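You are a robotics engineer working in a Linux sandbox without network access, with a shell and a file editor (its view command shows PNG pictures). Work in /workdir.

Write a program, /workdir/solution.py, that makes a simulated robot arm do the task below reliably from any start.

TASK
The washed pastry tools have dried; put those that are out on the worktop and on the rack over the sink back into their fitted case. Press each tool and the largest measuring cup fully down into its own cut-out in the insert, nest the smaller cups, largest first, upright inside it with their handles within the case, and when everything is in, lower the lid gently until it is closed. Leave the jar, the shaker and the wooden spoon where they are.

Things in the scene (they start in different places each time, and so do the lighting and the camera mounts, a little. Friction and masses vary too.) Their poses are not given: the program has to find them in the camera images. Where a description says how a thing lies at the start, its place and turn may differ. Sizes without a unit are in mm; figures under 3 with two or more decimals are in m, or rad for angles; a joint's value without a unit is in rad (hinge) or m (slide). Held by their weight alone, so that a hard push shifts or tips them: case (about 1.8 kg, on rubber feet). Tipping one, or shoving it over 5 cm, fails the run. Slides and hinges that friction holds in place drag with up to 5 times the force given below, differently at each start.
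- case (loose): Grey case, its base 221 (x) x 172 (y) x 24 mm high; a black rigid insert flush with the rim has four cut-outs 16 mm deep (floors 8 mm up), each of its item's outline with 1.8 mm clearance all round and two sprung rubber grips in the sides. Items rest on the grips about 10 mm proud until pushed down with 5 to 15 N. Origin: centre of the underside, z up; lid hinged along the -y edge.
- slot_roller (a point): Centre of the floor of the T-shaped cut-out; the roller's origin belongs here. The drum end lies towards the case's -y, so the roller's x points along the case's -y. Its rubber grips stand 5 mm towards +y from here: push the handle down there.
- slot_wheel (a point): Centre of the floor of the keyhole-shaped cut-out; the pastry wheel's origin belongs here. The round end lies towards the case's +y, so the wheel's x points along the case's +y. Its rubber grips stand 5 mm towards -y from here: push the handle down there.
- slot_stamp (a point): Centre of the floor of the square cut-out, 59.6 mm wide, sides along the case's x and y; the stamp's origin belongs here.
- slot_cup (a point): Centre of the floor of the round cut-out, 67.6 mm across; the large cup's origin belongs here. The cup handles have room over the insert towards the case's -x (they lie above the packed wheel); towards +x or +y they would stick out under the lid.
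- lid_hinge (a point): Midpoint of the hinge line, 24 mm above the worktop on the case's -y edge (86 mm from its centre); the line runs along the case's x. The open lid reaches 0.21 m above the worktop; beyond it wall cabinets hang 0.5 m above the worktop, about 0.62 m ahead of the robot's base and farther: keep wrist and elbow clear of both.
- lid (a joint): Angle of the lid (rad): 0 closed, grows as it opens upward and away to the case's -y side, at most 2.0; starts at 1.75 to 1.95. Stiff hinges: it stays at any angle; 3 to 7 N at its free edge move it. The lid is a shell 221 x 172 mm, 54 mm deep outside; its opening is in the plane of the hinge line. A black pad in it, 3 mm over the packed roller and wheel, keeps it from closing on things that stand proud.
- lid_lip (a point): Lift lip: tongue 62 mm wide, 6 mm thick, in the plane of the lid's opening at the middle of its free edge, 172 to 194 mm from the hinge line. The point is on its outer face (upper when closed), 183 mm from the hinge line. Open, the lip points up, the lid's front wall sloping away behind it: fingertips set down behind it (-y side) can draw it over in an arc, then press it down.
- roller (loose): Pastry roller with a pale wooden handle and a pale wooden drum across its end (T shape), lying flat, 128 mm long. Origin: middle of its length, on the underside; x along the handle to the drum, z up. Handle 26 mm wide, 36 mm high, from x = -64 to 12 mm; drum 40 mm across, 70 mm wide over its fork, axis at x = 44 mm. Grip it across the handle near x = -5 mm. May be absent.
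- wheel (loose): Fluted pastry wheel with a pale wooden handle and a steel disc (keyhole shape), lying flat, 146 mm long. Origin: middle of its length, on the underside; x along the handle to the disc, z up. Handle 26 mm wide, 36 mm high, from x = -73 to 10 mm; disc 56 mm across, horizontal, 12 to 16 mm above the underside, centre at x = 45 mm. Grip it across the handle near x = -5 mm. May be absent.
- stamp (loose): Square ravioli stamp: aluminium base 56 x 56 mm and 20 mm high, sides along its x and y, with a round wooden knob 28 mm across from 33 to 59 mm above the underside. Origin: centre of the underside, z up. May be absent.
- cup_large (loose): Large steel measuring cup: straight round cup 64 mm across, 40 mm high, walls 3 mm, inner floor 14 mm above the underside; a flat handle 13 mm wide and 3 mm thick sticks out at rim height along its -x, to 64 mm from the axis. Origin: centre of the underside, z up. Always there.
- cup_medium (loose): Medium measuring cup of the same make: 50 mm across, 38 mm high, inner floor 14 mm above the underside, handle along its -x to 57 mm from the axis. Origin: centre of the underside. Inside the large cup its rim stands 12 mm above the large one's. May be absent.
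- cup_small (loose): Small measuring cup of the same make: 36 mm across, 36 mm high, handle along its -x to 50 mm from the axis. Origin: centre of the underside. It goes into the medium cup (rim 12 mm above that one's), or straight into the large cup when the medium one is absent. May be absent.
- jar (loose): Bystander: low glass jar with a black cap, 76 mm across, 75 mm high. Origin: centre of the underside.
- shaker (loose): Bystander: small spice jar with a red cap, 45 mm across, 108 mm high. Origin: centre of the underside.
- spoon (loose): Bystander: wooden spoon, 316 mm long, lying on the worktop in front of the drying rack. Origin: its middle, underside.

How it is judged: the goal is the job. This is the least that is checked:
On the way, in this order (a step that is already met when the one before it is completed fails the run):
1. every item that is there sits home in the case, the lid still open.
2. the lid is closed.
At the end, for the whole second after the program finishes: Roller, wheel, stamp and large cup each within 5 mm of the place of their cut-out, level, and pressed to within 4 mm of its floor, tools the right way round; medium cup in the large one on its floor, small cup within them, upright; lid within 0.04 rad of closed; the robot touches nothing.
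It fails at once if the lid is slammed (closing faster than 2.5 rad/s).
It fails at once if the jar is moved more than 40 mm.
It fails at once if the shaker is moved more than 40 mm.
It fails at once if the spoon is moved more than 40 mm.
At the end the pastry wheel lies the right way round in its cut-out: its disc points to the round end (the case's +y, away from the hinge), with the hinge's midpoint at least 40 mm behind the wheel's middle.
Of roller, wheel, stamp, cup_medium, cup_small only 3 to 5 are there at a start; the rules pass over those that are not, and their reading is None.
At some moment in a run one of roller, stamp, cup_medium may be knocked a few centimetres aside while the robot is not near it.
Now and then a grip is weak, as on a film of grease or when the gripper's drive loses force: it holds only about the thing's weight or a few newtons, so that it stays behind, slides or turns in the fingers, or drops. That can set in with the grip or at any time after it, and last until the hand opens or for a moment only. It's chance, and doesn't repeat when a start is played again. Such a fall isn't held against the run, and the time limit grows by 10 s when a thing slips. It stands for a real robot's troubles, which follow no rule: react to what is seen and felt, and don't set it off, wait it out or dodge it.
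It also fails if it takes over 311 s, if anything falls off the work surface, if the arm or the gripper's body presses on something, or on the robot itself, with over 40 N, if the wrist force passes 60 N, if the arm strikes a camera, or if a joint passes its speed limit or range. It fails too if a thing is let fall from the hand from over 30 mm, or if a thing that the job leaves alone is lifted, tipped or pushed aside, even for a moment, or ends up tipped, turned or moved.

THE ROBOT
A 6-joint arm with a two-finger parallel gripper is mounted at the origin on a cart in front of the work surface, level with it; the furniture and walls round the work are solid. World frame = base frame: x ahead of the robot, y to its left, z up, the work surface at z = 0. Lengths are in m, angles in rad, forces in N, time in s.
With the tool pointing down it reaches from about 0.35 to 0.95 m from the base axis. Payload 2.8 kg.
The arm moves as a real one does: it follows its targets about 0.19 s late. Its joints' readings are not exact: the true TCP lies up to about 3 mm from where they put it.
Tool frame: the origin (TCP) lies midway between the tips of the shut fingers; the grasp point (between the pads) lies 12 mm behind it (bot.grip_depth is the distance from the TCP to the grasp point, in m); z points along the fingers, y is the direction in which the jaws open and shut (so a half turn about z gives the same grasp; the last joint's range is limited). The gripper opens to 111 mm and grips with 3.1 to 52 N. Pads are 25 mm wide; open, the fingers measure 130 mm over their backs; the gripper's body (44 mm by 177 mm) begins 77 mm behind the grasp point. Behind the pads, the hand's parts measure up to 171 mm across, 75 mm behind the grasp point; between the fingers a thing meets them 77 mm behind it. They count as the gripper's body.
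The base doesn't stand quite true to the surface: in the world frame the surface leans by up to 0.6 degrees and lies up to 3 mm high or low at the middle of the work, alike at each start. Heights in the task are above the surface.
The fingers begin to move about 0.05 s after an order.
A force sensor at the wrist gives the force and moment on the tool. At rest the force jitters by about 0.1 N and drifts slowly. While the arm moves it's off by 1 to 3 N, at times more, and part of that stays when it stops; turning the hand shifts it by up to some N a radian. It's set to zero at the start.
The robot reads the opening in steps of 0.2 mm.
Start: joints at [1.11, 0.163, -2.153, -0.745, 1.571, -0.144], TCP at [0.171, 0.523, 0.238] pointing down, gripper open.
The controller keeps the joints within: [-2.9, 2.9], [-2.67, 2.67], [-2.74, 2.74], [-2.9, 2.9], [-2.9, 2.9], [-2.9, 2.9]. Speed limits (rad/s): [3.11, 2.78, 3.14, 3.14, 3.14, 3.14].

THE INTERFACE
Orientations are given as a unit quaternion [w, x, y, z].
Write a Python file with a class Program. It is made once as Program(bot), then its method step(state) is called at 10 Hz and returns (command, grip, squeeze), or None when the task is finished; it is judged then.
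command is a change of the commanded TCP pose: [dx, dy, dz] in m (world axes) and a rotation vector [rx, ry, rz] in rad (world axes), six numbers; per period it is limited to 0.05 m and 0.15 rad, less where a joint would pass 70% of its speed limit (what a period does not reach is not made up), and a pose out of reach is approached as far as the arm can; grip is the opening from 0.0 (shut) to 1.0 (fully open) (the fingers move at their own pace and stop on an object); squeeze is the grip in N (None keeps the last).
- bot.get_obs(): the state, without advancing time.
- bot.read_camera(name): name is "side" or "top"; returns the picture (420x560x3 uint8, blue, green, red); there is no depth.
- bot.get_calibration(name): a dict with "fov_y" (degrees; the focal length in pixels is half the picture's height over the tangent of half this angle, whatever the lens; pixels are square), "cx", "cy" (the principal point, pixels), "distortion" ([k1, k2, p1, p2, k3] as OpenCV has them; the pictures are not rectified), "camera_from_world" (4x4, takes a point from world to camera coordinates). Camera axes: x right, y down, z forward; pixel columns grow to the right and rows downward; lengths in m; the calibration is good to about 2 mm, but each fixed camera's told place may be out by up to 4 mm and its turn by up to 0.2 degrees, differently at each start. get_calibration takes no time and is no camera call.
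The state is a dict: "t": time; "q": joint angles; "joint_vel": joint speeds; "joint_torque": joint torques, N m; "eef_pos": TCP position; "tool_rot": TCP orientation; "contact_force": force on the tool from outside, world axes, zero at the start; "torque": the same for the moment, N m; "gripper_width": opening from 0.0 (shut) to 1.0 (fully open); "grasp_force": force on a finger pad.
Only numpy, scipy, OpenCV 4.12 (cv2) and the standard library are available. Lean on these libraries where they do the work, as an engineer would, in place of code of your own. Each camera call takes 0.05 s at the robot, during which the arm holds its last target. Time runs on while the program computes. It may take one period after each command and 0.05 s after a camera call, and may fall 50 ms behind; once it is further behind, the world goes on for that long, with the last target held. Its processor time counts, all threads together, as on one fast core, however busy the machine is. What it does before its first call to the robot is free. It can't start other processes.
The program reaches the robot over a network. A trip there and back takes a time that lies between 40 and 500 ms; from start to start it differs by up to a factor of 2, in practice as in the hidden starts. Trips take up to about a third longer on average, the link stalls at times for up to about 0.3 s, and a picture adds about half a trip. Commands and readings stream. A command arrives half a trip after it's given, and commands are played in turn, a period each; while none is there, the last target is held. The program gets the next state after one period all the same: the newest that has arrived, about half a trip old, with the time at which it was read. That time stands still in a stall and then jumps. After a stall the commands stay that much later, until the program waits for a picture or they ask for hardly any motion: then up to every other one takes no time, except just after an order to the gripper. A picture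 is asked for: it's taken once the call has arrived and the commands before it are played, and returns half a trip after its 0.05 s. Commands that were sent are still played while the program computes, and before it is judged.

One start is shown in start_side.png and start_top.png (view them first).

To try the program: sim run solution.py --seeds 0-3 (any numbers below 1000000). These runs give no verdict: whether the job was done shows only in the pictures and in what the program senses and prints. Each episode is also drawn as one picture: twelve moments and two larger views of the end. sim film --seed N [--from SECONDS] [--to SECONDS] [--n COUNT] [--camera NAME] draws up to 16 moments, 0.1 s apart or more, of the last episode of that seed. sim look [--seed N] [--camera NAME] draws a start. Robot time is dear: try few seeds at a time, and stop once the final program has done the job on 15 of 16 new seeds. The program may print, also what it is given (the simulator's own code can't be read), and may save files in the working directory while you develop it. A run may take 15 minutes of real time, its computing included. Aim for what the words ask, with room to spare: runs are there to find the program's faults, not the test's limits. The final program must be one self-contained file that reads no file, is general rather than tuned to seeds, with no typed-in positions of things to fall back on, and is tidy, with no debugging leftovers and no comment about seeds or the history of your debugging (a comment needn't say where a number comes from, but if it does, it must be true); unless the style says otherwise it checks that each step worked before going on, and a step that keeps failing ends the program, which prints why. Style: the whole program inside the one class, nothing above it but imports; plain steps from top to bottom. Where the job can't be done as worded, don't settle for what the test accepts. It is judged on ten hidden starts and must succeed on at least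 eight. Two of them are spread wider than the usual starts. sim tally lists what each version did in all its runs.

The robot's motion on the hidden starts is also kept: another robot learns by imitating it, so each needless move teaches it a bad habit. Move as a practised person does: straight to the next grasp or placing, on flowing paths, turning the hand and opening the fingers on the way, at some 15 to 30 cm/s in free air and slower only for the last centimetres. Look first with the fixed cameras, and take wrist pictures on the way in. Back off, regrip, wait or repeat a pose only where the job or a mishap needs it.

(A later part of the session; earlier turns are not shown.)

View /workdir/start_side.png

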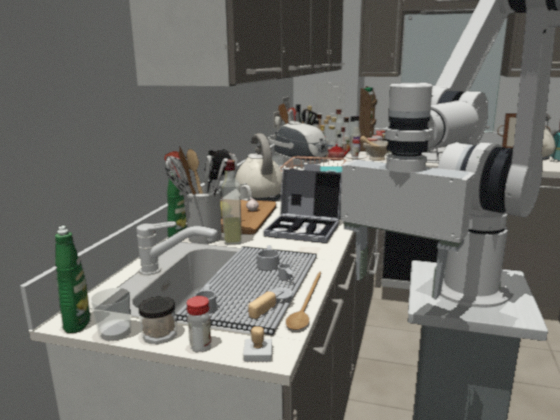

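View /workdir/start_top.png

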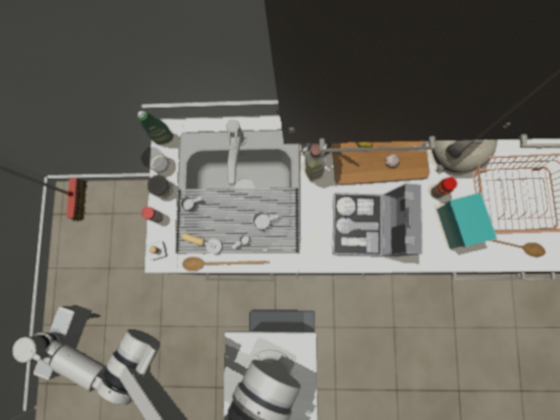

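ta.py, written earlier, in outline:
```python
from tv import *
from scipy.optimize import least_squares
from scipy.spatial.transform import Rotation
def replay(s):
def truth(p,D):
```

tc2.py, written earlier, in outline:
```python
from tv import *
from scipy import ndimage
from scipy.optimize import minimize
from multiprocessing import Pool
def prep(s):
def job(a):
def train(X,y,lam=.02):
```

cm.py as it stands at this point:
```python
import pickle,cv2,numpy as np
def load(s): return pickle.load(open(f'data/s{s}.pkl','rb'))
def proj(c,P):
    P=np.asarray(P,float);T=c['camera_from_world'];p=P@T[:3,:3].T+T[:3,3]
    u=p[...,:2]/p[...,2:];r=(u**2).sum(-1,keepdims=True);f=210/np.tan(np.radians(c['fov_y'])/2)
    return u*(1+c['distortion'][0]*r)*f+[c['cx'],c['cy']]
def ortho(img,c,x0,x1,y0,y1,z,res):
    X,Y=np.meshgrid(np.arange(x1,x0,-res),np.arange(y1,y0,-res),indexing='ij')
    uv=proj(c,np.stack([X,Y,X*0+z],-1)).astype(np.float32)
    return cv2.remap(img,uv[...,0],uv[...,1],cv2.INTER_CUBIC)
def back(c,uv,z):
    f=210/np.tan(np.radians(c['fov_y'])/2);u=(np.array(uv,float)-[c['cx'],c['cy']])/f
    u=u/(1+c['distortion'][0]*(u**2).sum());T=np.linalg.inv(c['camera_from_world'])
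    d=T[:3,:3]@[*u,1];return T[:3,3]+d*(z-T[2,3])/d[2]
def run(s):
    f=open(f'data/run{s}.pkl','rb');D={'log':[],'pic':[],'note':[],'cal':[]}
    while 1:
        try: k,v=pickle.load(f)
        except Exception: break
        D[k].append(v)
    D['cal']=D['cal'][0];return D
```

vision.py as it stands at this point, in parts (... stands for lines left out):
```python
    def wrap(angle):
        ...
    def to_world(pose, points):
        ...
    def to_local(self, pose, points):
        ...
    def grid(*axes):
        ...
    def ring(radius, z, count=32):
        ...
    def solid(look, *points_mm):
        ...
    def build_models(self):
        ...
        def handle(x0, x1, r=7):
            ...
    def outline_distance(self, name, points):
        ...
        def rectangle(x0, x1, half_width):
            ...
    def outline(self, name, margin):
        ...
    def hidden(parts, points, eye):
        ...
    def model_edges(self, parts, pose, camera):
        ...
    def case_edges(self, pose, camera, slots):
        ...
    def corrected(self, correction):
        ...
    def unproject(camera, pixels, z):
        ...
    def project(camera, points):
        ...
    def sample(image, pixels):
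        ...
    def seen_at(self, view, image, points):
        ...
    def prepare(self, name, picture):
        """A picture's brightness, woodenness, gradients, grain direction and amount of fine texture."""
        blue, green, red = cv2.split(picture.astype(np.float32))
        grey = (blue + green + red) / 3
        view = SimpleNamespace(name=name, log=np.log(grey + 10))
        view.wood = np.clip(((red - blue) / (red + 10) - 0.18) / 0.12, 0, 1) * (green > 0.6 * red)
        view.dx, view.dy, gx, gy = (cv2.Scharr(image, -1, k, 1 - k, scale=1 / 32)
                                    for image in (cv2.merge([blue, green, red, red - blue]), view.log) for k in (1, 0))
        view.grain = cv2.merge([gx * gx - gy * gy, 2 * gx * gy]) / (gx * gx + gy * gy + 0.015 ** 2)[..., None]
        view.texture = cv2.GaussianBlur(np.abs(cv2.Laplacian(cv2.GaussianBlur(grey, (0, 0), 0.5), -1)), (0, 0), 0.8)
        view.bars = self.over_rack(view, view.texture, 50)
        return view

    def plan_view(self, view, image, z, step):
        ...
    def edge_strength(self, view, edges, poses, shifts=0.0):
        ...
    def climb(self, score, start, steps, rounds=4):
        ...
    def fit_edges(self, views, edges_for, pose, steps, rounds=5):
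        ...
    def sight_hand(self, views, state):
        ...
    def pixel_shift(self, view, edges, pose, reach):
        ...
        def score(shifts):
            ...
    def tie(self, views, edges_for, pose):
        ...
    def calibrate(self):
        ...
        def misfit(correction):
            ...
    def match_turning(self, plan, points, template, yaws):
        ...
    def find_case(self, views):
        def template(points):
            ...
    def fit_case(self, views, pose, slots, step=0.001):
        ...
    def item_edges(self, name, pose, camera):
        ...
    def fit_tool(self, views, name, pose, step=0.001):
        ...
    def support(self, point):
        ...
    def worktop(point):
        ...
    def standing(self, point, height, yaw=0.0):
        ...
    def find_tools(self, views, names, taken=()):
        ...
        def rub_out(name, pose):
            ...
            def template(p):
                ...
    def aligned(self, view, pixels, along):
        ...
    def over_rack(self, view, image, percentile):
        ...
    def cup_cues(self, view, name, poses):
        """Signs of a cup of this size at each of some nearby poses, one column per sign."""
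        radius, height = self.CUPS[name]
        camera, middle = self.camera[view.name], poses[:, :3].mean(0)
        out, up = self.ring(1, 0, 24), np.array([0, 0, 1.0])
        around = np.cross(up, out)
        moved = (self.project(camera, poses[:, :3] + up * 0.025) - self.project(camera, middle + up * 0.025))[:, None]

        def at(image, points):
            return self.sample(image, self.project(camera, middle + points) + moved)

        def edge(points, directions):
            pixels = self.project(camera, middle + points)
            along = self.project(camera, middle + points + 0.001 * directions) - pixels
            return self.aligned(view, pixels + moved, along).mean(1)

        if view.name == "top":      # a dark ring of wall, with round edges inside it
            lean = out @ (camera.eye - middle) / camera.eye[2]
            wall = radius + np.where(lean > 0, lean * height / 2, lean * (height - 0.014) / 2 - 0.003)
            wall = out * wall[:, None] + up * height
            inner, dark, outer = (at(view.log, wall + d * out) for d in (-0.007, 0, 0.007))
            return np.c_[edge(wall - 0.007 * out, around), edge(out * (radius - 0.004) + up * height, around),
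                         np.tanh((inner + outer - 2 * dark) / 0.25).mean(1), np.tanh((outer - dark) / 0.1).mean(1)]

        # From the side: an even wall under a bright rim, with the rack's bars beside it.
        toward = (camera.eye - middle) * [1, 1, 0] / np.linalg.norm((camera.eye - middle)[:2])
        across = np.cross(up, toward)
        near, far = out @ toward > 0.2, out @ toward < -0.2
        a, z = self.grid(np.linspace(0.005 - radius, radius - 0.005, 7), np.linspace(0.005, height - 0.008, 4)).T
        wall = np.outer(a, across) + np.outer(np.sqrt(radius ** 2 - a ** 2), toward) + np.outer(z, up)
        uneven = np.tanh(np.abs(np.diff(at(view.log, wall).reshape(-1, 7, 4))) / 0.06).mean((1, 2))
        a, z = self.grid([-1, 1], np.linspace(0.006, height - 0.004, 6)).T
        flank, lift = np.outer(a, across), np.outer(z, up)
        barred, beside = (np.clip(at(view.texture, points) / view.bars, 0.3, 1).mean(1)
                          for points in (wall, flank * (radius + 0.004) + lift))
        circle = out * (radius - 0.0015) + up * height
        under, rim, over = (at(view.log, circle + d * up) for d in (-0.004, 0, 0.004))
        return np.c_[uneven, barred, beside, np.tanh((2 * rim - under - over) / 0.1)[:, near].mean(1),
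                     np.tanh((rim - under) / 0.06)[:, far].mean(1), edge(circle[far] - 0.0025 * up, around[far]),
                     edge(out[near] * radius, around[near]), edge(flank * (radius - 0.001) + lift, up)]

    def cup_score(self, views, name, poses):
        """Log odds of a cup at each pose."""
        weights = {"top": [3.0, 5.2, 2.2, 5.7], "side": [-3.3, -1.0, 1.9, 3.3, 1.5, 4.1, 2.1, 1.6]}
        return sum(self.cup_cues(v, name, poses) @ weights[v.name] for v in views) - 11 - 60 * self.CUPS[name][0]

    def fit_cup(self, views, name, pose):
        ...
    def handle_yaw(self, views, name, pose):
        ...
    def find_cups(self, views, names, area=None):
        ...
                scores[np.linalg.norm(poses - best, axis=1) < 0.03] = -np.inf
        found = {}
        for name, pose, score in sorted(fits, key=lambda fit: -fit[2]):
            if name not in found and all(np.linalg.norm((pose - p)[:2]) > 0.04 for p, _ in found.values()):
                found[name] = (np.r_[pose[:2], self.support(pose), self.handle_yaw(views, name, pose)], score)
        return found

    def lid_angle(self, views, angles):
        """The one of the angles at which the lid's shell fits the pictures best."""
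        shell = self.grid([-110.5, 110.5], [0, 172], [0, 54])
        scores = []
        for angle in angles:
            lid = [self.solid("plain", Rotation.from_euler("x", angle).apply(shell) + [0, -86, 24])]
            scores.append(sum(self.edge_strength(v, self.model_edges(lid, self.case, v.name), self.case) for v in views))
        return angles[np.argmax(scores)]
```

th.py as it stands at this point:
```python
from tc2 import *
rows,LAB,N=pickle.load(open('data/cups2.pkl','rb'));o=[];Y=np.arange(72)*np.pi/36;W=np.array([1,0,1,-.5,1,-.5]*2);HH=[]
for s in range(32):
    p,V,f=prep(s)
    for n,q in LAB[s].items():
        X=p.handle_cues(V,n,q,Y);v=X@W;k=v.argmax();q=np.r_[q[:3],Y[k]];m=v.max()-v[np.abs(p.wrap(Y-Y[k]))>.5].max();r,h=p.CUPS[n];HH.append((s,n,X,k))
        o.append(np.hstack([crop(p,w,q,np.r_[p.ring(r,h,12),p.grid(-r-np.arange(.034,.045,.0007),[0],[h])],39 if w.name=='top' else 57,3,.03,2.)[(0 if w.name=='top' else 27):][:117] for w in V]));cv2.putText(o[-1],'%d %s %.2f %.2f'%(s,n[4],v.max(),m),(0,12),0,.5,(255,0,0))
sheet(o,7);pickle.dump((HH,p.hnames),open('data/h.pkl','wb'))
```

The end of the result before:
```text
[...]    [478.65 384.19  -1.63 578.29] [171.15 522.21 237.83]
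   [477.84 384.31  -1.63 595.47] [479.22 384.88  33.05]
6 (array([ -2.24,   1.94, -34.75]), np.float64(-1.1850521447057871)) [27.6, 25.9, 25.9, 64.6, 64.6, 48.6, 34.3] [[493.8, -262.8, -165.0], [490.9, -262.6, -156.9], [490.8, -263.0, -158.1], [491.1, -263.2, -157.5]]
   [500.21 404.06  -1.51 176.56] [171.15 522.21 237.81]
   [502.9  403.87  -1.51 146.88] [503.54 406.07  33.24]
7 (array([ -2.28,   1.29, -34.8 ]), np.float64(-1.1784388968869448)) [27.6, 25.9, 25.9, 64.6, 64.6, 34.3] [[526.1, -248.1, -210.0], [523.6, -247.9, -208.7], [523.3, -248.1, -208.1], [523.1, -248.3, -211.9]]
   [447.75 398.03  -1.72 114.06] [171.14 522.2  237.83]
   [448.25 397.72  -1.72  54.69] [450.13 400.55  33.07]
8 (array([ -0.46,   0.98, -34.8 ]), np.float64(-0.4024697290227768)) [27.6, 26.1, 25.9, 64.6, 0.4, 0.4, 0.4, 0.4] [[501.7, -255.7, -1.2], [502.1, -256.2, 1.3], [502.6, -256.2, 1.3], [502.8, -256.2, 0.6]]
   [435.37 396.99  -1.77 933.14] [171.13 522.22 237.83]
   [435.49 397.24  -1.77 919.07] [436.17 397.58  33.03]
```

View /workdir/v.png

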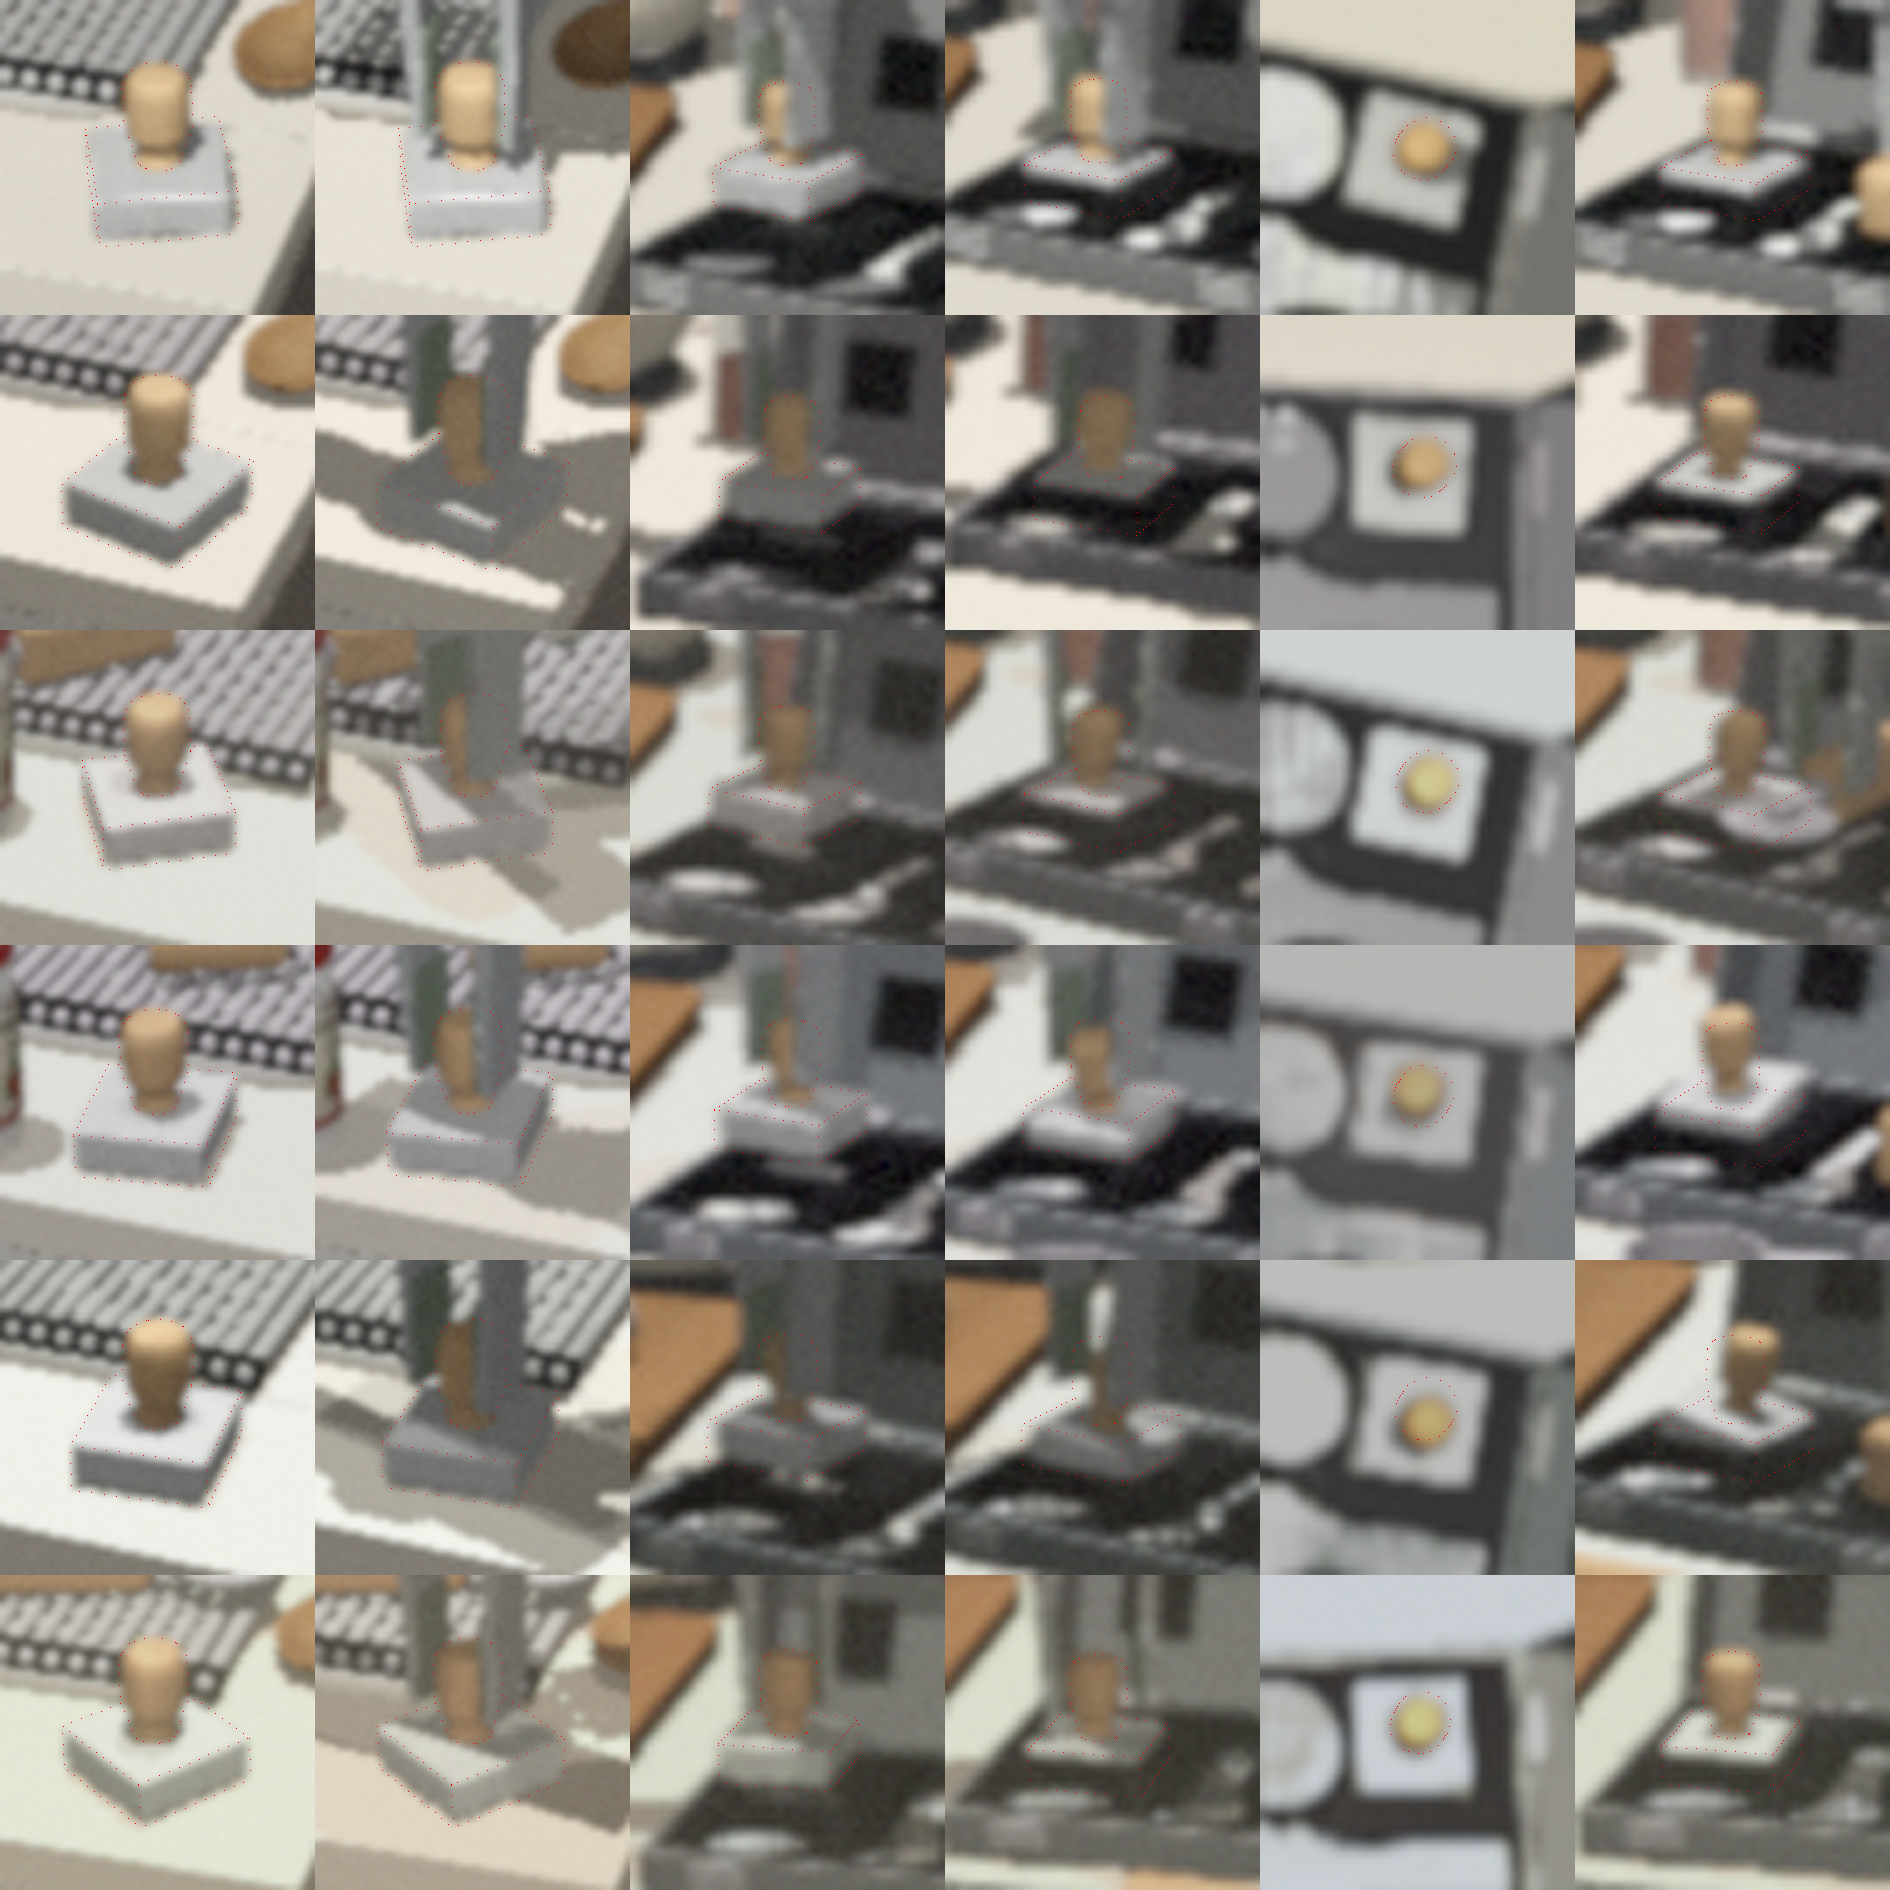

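```bash
cd /workdir; cat > tf.py <<'E'
from ta import *
o=[]
for s in sys.argv[1:]:
    p,F,D=replay(s);N=D['note']
    # residuals of each sighting against the final calibration
    p.correction=F[-1][2]['corr'];p.camera=p.corrected(p.correction);p.sightings={n:[np.zeros(5)] for n in p.CAMERAS}
    for V,st,_ in F[:9]:
        if st['grasp_force']>1 or st['t']<1: p.sight_hand(V,st)
    for n in p.CAMERAS:
        r=np.array(p.sightings[n][1:]);print(s,n,(r[:,3:]-p.project(p.camera[n],r[:,:3])).round(1).tolist())
    for i,n in enumerate(N):
        if n[1] in p.GRIPS: name=n[1]
        if n[1]=='held': held=np.r_[n[2]*[.001,0,.001],n[3]]
        if n[1]=='case':
            k=np.argmin([abs(f[1]['t']-n[0]) for f in F]);V,st,_=F[k];p.camera=p.corrected(F[k+1][2]['corr']);p.state=st;h=p.hand_pose()[:4]
            q=np.r_[p.to_world(h,[held[:3]])[0],h[3]+held[3]];w=st['gripper_width']*55.5
            parts=hand(p,st)[1]+[p.solid(None,p.ring(30,245),p.ring(30,296))]+[p.solid(None,p.grid([-14,14],[g*(w-1),g*(w+11)],[-1,95])) for g in(1,-1)]
            def E(pose,cam):
                e=p.item_edges(name,pose,cam);k=~p.hidden(parts,p.to_local(h,p.to_world(pose,e[0])),p.to_local(h,[p.camera[cam].eye])[0]);return [x[k] for x in e]
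            VV=[v for v in V if len(E(q,v.name)[0])>25]
            r,sc=p.fit_edges(VV,E,q,(.001,.001*(len(VV)>1),0,.02*(name=='stamp')))
            seat=[m for m in N[i:] if m[1]=='seat'][0]
            print('   ',name,[len(E(q,v.name)[0]) for v in V],'pred',((q-r)*1e3)[[0,1,3]],'actual',seat[3][:2],seat[2])
            o.append(np.hstack([crop(p,v,r,E(q,v.name)[0],45,5) for v in V]))
sheet(o[:28],4)
E
python3 tf.py 1 2 3 4 5 6 7 8
```

View /workdir/v.png

```text
1 top [[0.1, -0.1], [0.3, 0.1], [0.4, -0.1], [-0.2, -0.1], [0.3, 0.3], [-0.3, 0.2], [-0.7, -0.2]]
1 side [[0.1, 0.0], [0.1, -0.1], [0.1, -0.1], [-0.3, 0.3], [-0.0, 0.1], [-0.1, 0.1], [-0.1, 0.0]]
    stamp [0, 184] pred [-1.13  0.   -2.5 ] actual [ 0.81 -0.77] True
    roller [46, 139] pred [-1.5  0.5  0. ] actual [ 0.04 -0.01] True
    cup_large [8, 173] pred [-0.87  0.    0.  ] actual [ 0.72 -0.46] True
2 top [[0.1, 0.1], [0.0, 0.1], [-0.1, -0.2], [0.3, 0.0], [-0.1, 0.0], [-0.1, -0.1], [0.1, 0.4]]
2 side [[0.3, 0.0], [-0.1, 0.0], [0.2, -0.6], [-0.3, -0.0], [-0.4, 0.3], [-0.9, 0.3], [-0.1, 0.3]]
    stamp [0, 182] pred [ -2.62   0.   -10.  ] actual [-1.35  0.7 ] True
    roller [72, 142] pred [-1.12  1.56  0.  ] actual [-0.1  -0.06] True
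    wheel [86, 183] pred [ 0.87 -2.94  0.  ] actual [ 0.36 -0.85] True
    cup_large [0, 153] pred [-0.31  0.    0.  ] actual [ 1.03 -0.2 ] True
3 top [[-0.1, -0.1], [0.0, 0.0], [0.3, -0.2], [0.1, 0.3], [0.0, -0.7], [-0.4, 0.5], [0.2, 0.1]]
3 side [[0.2, -0.3], [-0.0, 0.1], [-0.0, 0.0], [-0.3, 0.2], [0.2, 0.0], [-0.4, 0.4], [0.1, 0.0]]
    stamp [0, 183] pred [ -2.38   0.   -47.5 ] actual [0.14 1.53] True
    roller [50, 131] pred [-1.81  1.25  0.  ] actual [0.29 0.96] True
    cup_large [0, 178] pred [-1.19  0.    0.  ] actual [ 0.32 -0.28] True
4 top [[0.1, -0.1], [0.0, 0.1], [0.3, -0.1], [0.2, -0.2], [-0.3, 0.4], [0.0, 0.1]]
4 side [[0.3, -0.1], [-0.1, 0.2], [0.0, -0.1], [0.1, 0.1], [0.1, 0.0], [-0.2, 0.2]]
    stamp [0, 180] pred [ 1.37  0.   58.75] actual [-2.59 -0.3 ] True
    wheel [92, 182] pred [-0.5   0.56  0.  ] actual [ 0.23 -0.1 ] True
    cup_large [0, 178] pred [-0.5  0.   0. ] actual [ 0.19 -0.3 ] True
5 top [[0.2, 0.0], [-0.1, -0.0], [0.9, 0.1], [0.0, 0.3], [-0.0, -0.3], [0.2, -0.2], [0.1, -0.2]]
5 side [[0.2, -1.1], [-0.1, 0.3], [-0.2, 0.2], [-0.4, 0.0], [0.4, 0.1], [-0.8, 0.2], [-0.0, 0.1]]
    roller [77, 138] pred [-0.56 -0.19  0.  ] actual [-0.02 -1.82] True
    wheel [83, 179] pred [-1.81  0.44  0.  ] actual [ 0.91 -0.08] True
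    cup_large [0, 172] pred [1.81 0.   0.  ] actual [ 1.27 -0.92] True
6 top [[0.0, -0.0], [0.1, 0.3], [-0.1, -0.1], [-0.2, -0.3], [0.6, -0.2], [0.1, 0.2], [-0.1, 0.0]]
6 side [[0.5, -0.1], [-0.3, 0.1], [0.0, 0.1], [-0.3, 0.1], [-0.3, -0.1], [-0.2, 0.2], [0.2, 0.2]]
    stamp [0, 181] pred [ -0.13   0.   -15.  ] actual [-1.92 -1.16] False
    roller [73, 136] pred [-0.88  0.38  0.  ] actual [ 0.78 -2.37] True
    wheel [83, 179] pred [0.5  0.25 0.  ] actual [ 1.08 -0.58] True
    cup_large [2, 171] pred [-2.44  0.    0.  ] actual [-2.34 -1.3 ] True
7 top [[0.1, 0.2], [0.1, 0.0], [-0.1, 0.3], [0.3, 0.4], [0.3, -0.3], [-0.3, 0.3], [0.4, -0.4]]
7 side [[0.7, 0.2], [-0.2, 0.2], [0.6, -0.0], [-0.6, -0.1], [-0.0, -0.1], [-0.3, 0.1], [-0.0, 0.2]]
    stamp [0, 182] pred [ -0.69   0.   -58.75] actual [0.87 1.02] False
    roller [79, 140] pred [-1.56  1.06  0.  ] actual [0.22 0.28] True
    wheel [91, 181] pred [-0.63 -2.    0.  ] actual [ 0.66 -0.48] True
    cup_large [0, 154] pred [1.12 0.   0.  ] actual [ 1.23 -0.07] True
8 top [[0.0, 0.1], [0.2, -0.1], [0.3, 0.2], [-0.1, 0.8], [-0.1, -0.3], [0.3, -0.1], [0.3, 0.2]]
8 side [[0.2, -0.1], [-0.1, 0.2], [-0.3, -0.2], [-0.4, 0.3], [0.2, 0.1], [-0.2, 0.2], [0.3, 0.1]]
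    stamp [0, 176] pred [ -1.19   0.   -57.5 ] actual [0.29 0.56] True
    roller [56, 136] pred [-0.56  0.5   0.  ] actual [0.4 0. ] True
    wheel [76, 148] pred [ 0.31 -1.    0.  ] actual [ 0.87 -0.53] True
    cup_large [9, 181] pred [-2.  0.  0.] actual [-1.53 -1.3 ] True
```

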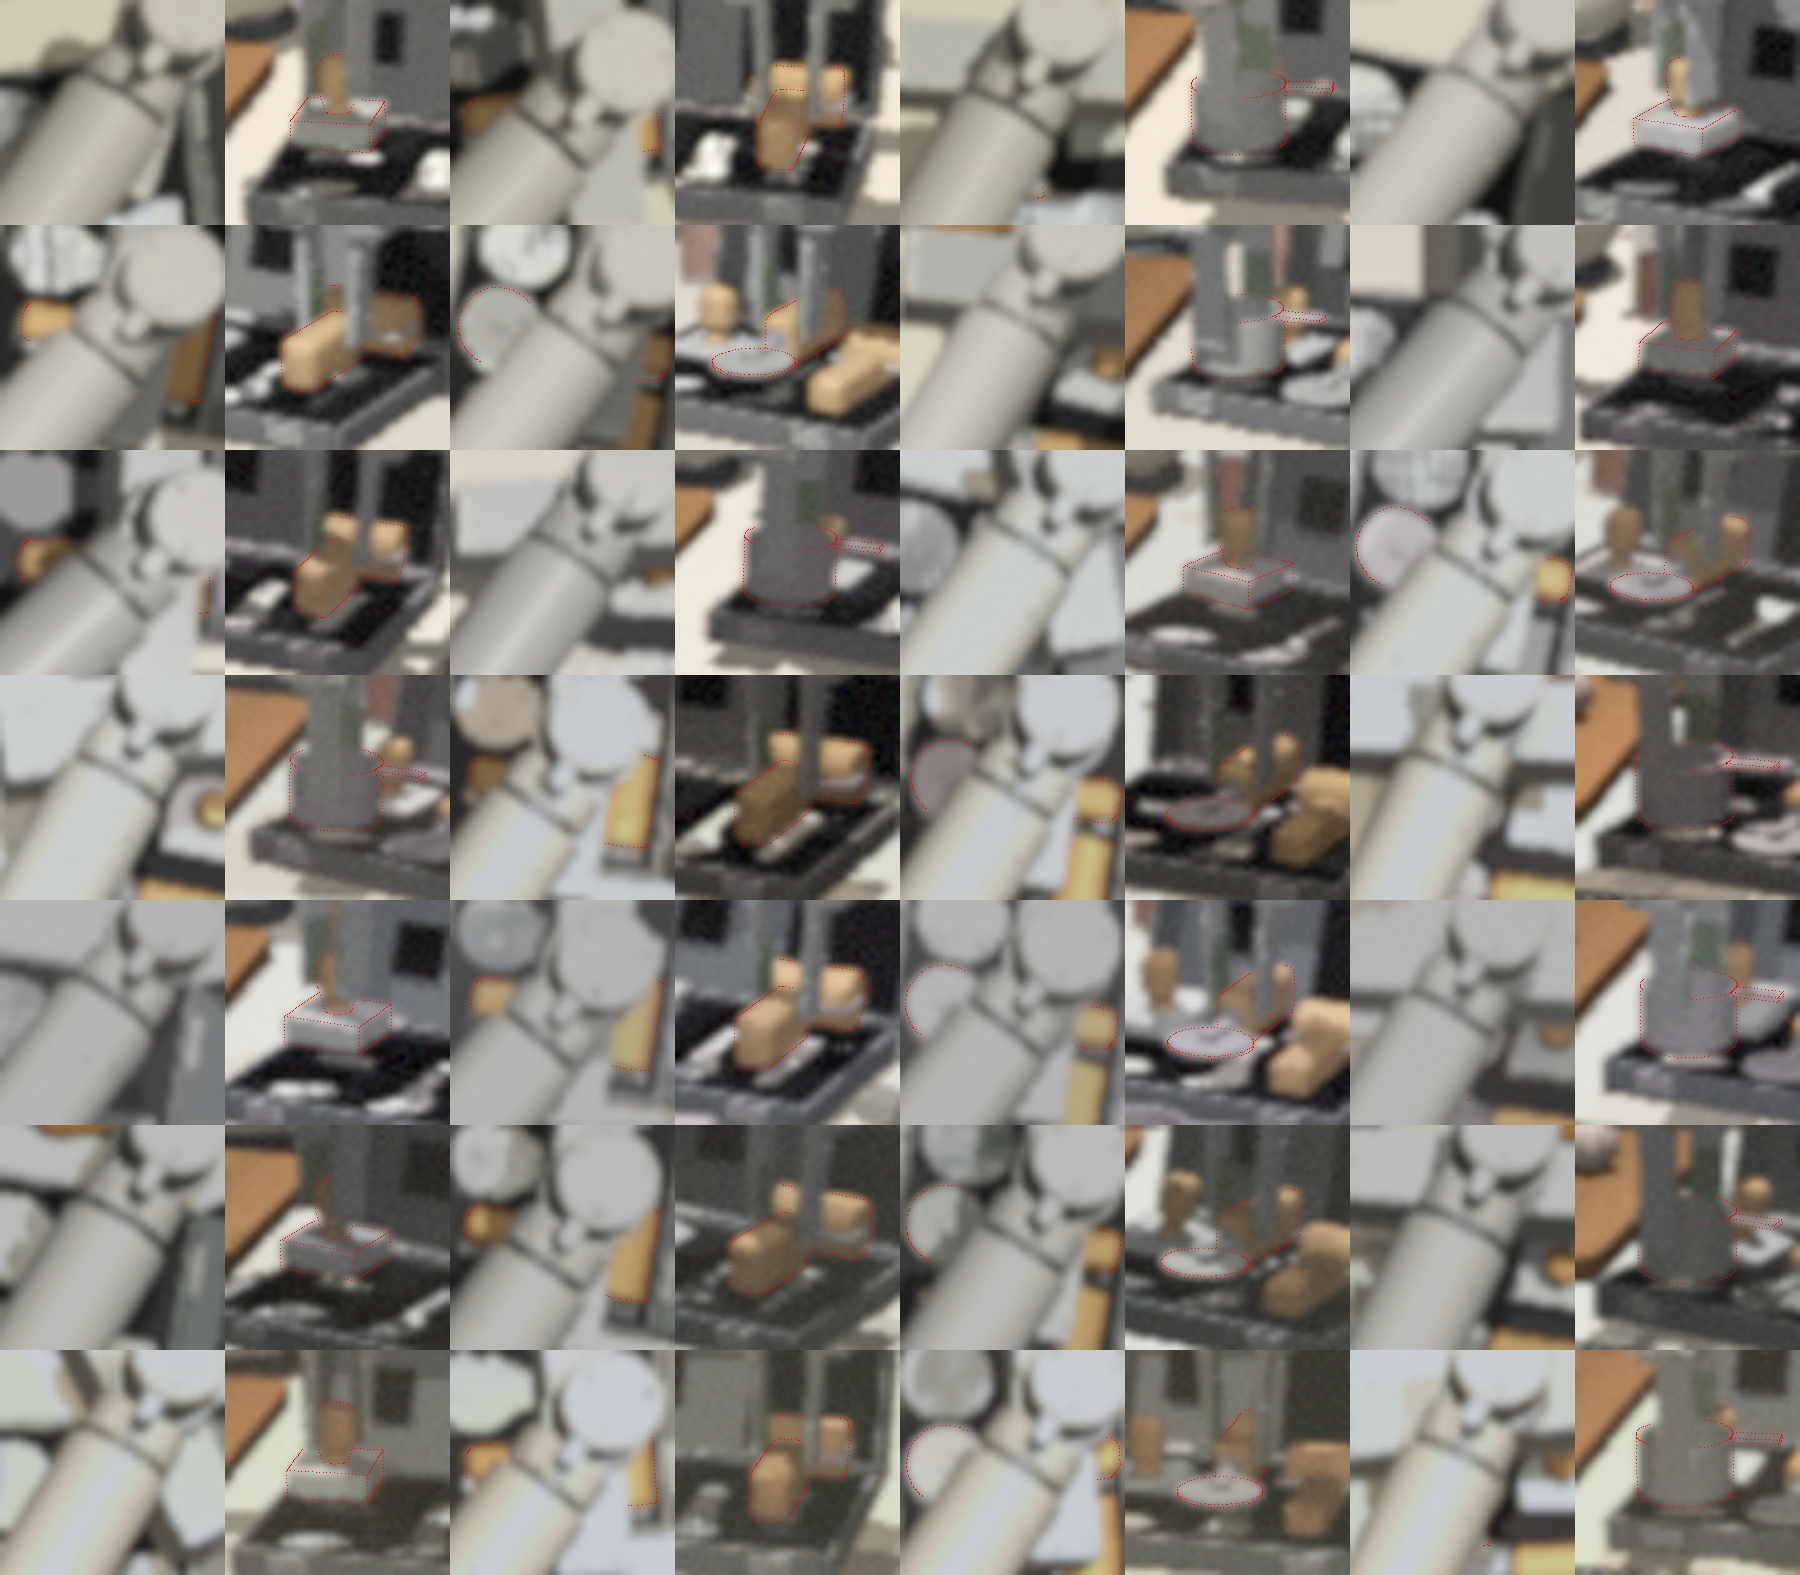

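```bash
cd /workdir; python3 - <<'E'
s=open('vision.py').read()
s=s[:s.index("\n    def lid_angle")]
s=s.replace('''        view.bars = self''','''        cap = ((red > 1.5 * green) & (red > 70)).astype(np.float32)
        view.screen = np.maximum(view.wood, cv2.dilate(cap, np.ones((40, 3)), anchor=(1, 38)))
        view.bars = self''')
s=s.replace('''        return np.c_[uneven, barred, beside, np.tanh((2 * rim - under - over) / 0.1)[:, near].mean(1),
''','''        screened = at(view.screen, np.r_[wall, circle]).mean(1)
        return np.c_[uneven, barred, beside, screened, np.tanh((2 * rim - under - over) / 0.1)[:, near].mean(1),
''').replace("[-3.3, -1.0, 1.9, 3.3,","[-3.3, -1.0, 1.9, 0, 3.3,")
open('vision.py','w').write(s)
E
cat > tg.py <<'E'
from ta import *
from tc2 import train
from multiprocessing import Pool
LAB=pickle.load(open('data/cups2.pkl','rb'))[1]
def feats(p,V,n,q): return np.r_[p.cup_cues(V[0],n,q[None])[0],p.cup_cues(V[1],n,q[None])[0],p.CUPS[n][0]*30]
def rows(p,V,lab,s,tag,tl={}):
    out=[];lab={n:p.fit_cup(V,n,q)[0] for n,q in lab.items()}
    for n,q in lab.items(): out.append((s,1,n,q,feats(p,V,n,q),tag,0))
    tile=p.grid(np.arange(15)/300,np.arange(15)/300,[0],[0])-[.0233,.0233,0,0];T=[tile+[x,y,p.support([x,y]),0] for x,y in p.grid(np.arange(.45,.675,.05),np.arange(-.075,.35,.05))];Q=np.vstack(T)
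    for n in p.CUPS:
        sc=np.concatenate([p.cup_score(V,n,t) for t in T])
        for _ in range(8):
            b=Q[sc.argmax()];sc[np.linalg.norm(Q-b,axis=1)<.02]=-99;q=p.fit_cup(V,n,b)[0]
            if n not in lab or np.linalg.norm((q-lab[n])[:2])>.009: out.append((s,0,n,q,feats(p,V,n,q),tag,min([np.linalg.norm((q-l)[:2]) for l in lab.values()]+[1])>.04))
    return out
def job(a):
    k,s=a
    if k=='s':
        p,V=setup(P,s);tools(p,V);return rows(p,V,LAB[s],s,'start')
    p,F,D=replay(s);out=[];N=D['note'];got=[]
    for n in N:
        if n[1] in p.CUPS: last=n
        if n[1]=='seat' and N.index(n)>min([i for i,m in enumerate(N) if m[1] in p.CUPS]+[999]): got.append((n[0],last[1],last[2]))
    for V,st,a in F:
        if st['eef_pos'][1]<-.15 and st['grasp_force']<1 and any(abs(n[0]-st['t'])<.2 and n[1]=='cups' for n in N):
            p.camera=p.corrected(a['corr']);lab={n:q for t,n,q in got if t>st['t']}
            if s in LAB: lab={n:q for n,q in LAB[s].items() if n not in a['packed']}|lab
            if any(n[1]=='MOVED' and n[2] in lab and n[0]>st['t']+1 for n in N): continue
            out+=rows(p,V,lab,s,'run')
    return out
if __name__=='__main__':
    with Pool(4) as pl: R_=sum(pl.map(job,[('s',s) for s in range(32)]+[('r',int(s)) for s in sys.argv[1:]]),[])
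    X=np.array([r[4] for r in R_]);y=np.array([r[1] for r in R_]);sd=np.array([r[0] for r in R_]);far=np.array([r[6] for r in R_],bool);run_=np.array([r[5]=='run' for r in R_])
    v=np.zeros(len(y))
    for f in range(8):
        w,_=train(X[sd%8!=f],y[sd%8!=f],.2);v[sd%8==f]=X[sd%8==f]@w[:-1]+w[-1]
    w=train(X,y,.2)[0];print(w.round(1).tolist())
    for nm,k,sg in(('pos',y>0,1),('posrun',(y>0)&run_,1),('far start',far&~run_,-1),('far run',far&run_,-1)):
        print(nm,k.sum(),[(R_[i][0],R_[i][2][4],round(float(v[i]),1),round(float(X[i]@w[:-1]+w[-1]),1),R_[i][3][:2].round(2).tolist()) for i in sorted(np.nonzero(k)[0],key=lambda i:sg*v[i])[:7]])
    print(X[y>0].mean(0));print([r[4] for r in R_ if r[0]==20 and r[1] and r[2]=='cup_small'])
E
python3 tg.py 0 1 2 3 4 5 6 7 8
python3 -c "
from cm import *
for s in range(1,8):
    D=run(s);t=[n[0] for n in D['note'] if n[1]=='lid'][0];L=[l for l in D['log'] if l['t']>t+3 and .035<l['eef_pos'][2]<.07 and l['goal'][2]<l['eef_pos'][2]];print(s,np.median([l['contact_force'][2] for l in L]))"
```

```text
[2.8, 4.8, 2.9, 5.6, -2.7, -1.5, 2.2, -2.1, 2.7, 1.0, 3.9, 2.5, 1.6, -2.3, -9.8]
pos 107 [(20, 's', -5.7, -3.6, [0.58, 0.17]), (20, 'm', -1.4, 0.5, [0.52, 0.1]), (0, 's', -1.1, 1.9, [0.51, -0.07]), (0, 's', -0.9, 2.0, [0.51, -0.07]), (0, 's', -0.8, 2.1, [0.51, -0.07]), (20, 'l', 0.0, 1.4, [0.52, -0.0]), (0, 's', 1.1, 3.2, [0.51, -0.06])]
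posrun 31 [(0, 's', -1.1, 1.9, [0.51, -0.07]), (0, 's', -0.9, 2.0, [0.51, -0.07]), (0, 's', -0.8, 2.1, [0.51, -0.07]), (5, 's', 1.9, 2.4, [0.62, 0.03]), (2, 'l', 2.4, 2.7, [0.61, 0.2]), (5, 's', 3.7, 4.1, [0.62, 0.02]), (6, 'l', 4.6, 4.9, [0.49, -0.04])]
far start 512 [(31, 's', 0.5, 0.4, [0.6, 0.02]), (21, 's', -0.9, -1.2, [0.52, 0.04]), (26, 's', -1.4, -1.5, [0.55, -0.01]), (21, 's', -2.0, -2.4, [0.64, -0.1]), (28, 's', -2.0, -1.8, [0.56, -0.05]), (13, 's', -2.1, -2.5, [0.53, 0.25]), (7, 's', -2.2, -2.4, [0.64, -0.1])]
far run 336 [(5, 's', -1.6, -1.6, [0.44, -0.08]), (7, 's', -1.9, -2.2, [0.64, -0.1]), (8, 'm', -2.0, -3.1, [0.6, 0.31]), (4, 's', -2.0, -2.9, [0.51, -0.08]), (8, 'm', -2.1, -3.2, [0.6, 0.31]), (3, 's', -3.2, -3.4, [0.61, -0.01]), (3, 's', -3.3, -3.4, [0.61, -0.01])]
[0.71 0.61 0.71 0.67 0.38 0.49 0.91 0.03 0.77 0.72 0.74 0.49 0.39 0.75]
[array([0.1 , 0.38, 0.02, 0.42, 0.46, 0.57, 0.79, 0.  , 0.32, 0.43, 0.25, 0.45, 0.  , 0.54])]
1 3.9551690985874988
2 3.530938983422889
3 2.813200187952959
4 2.211728031083609
5 3.747563763454642
6 6.2425633036562225
7 2.7546532826128116
```

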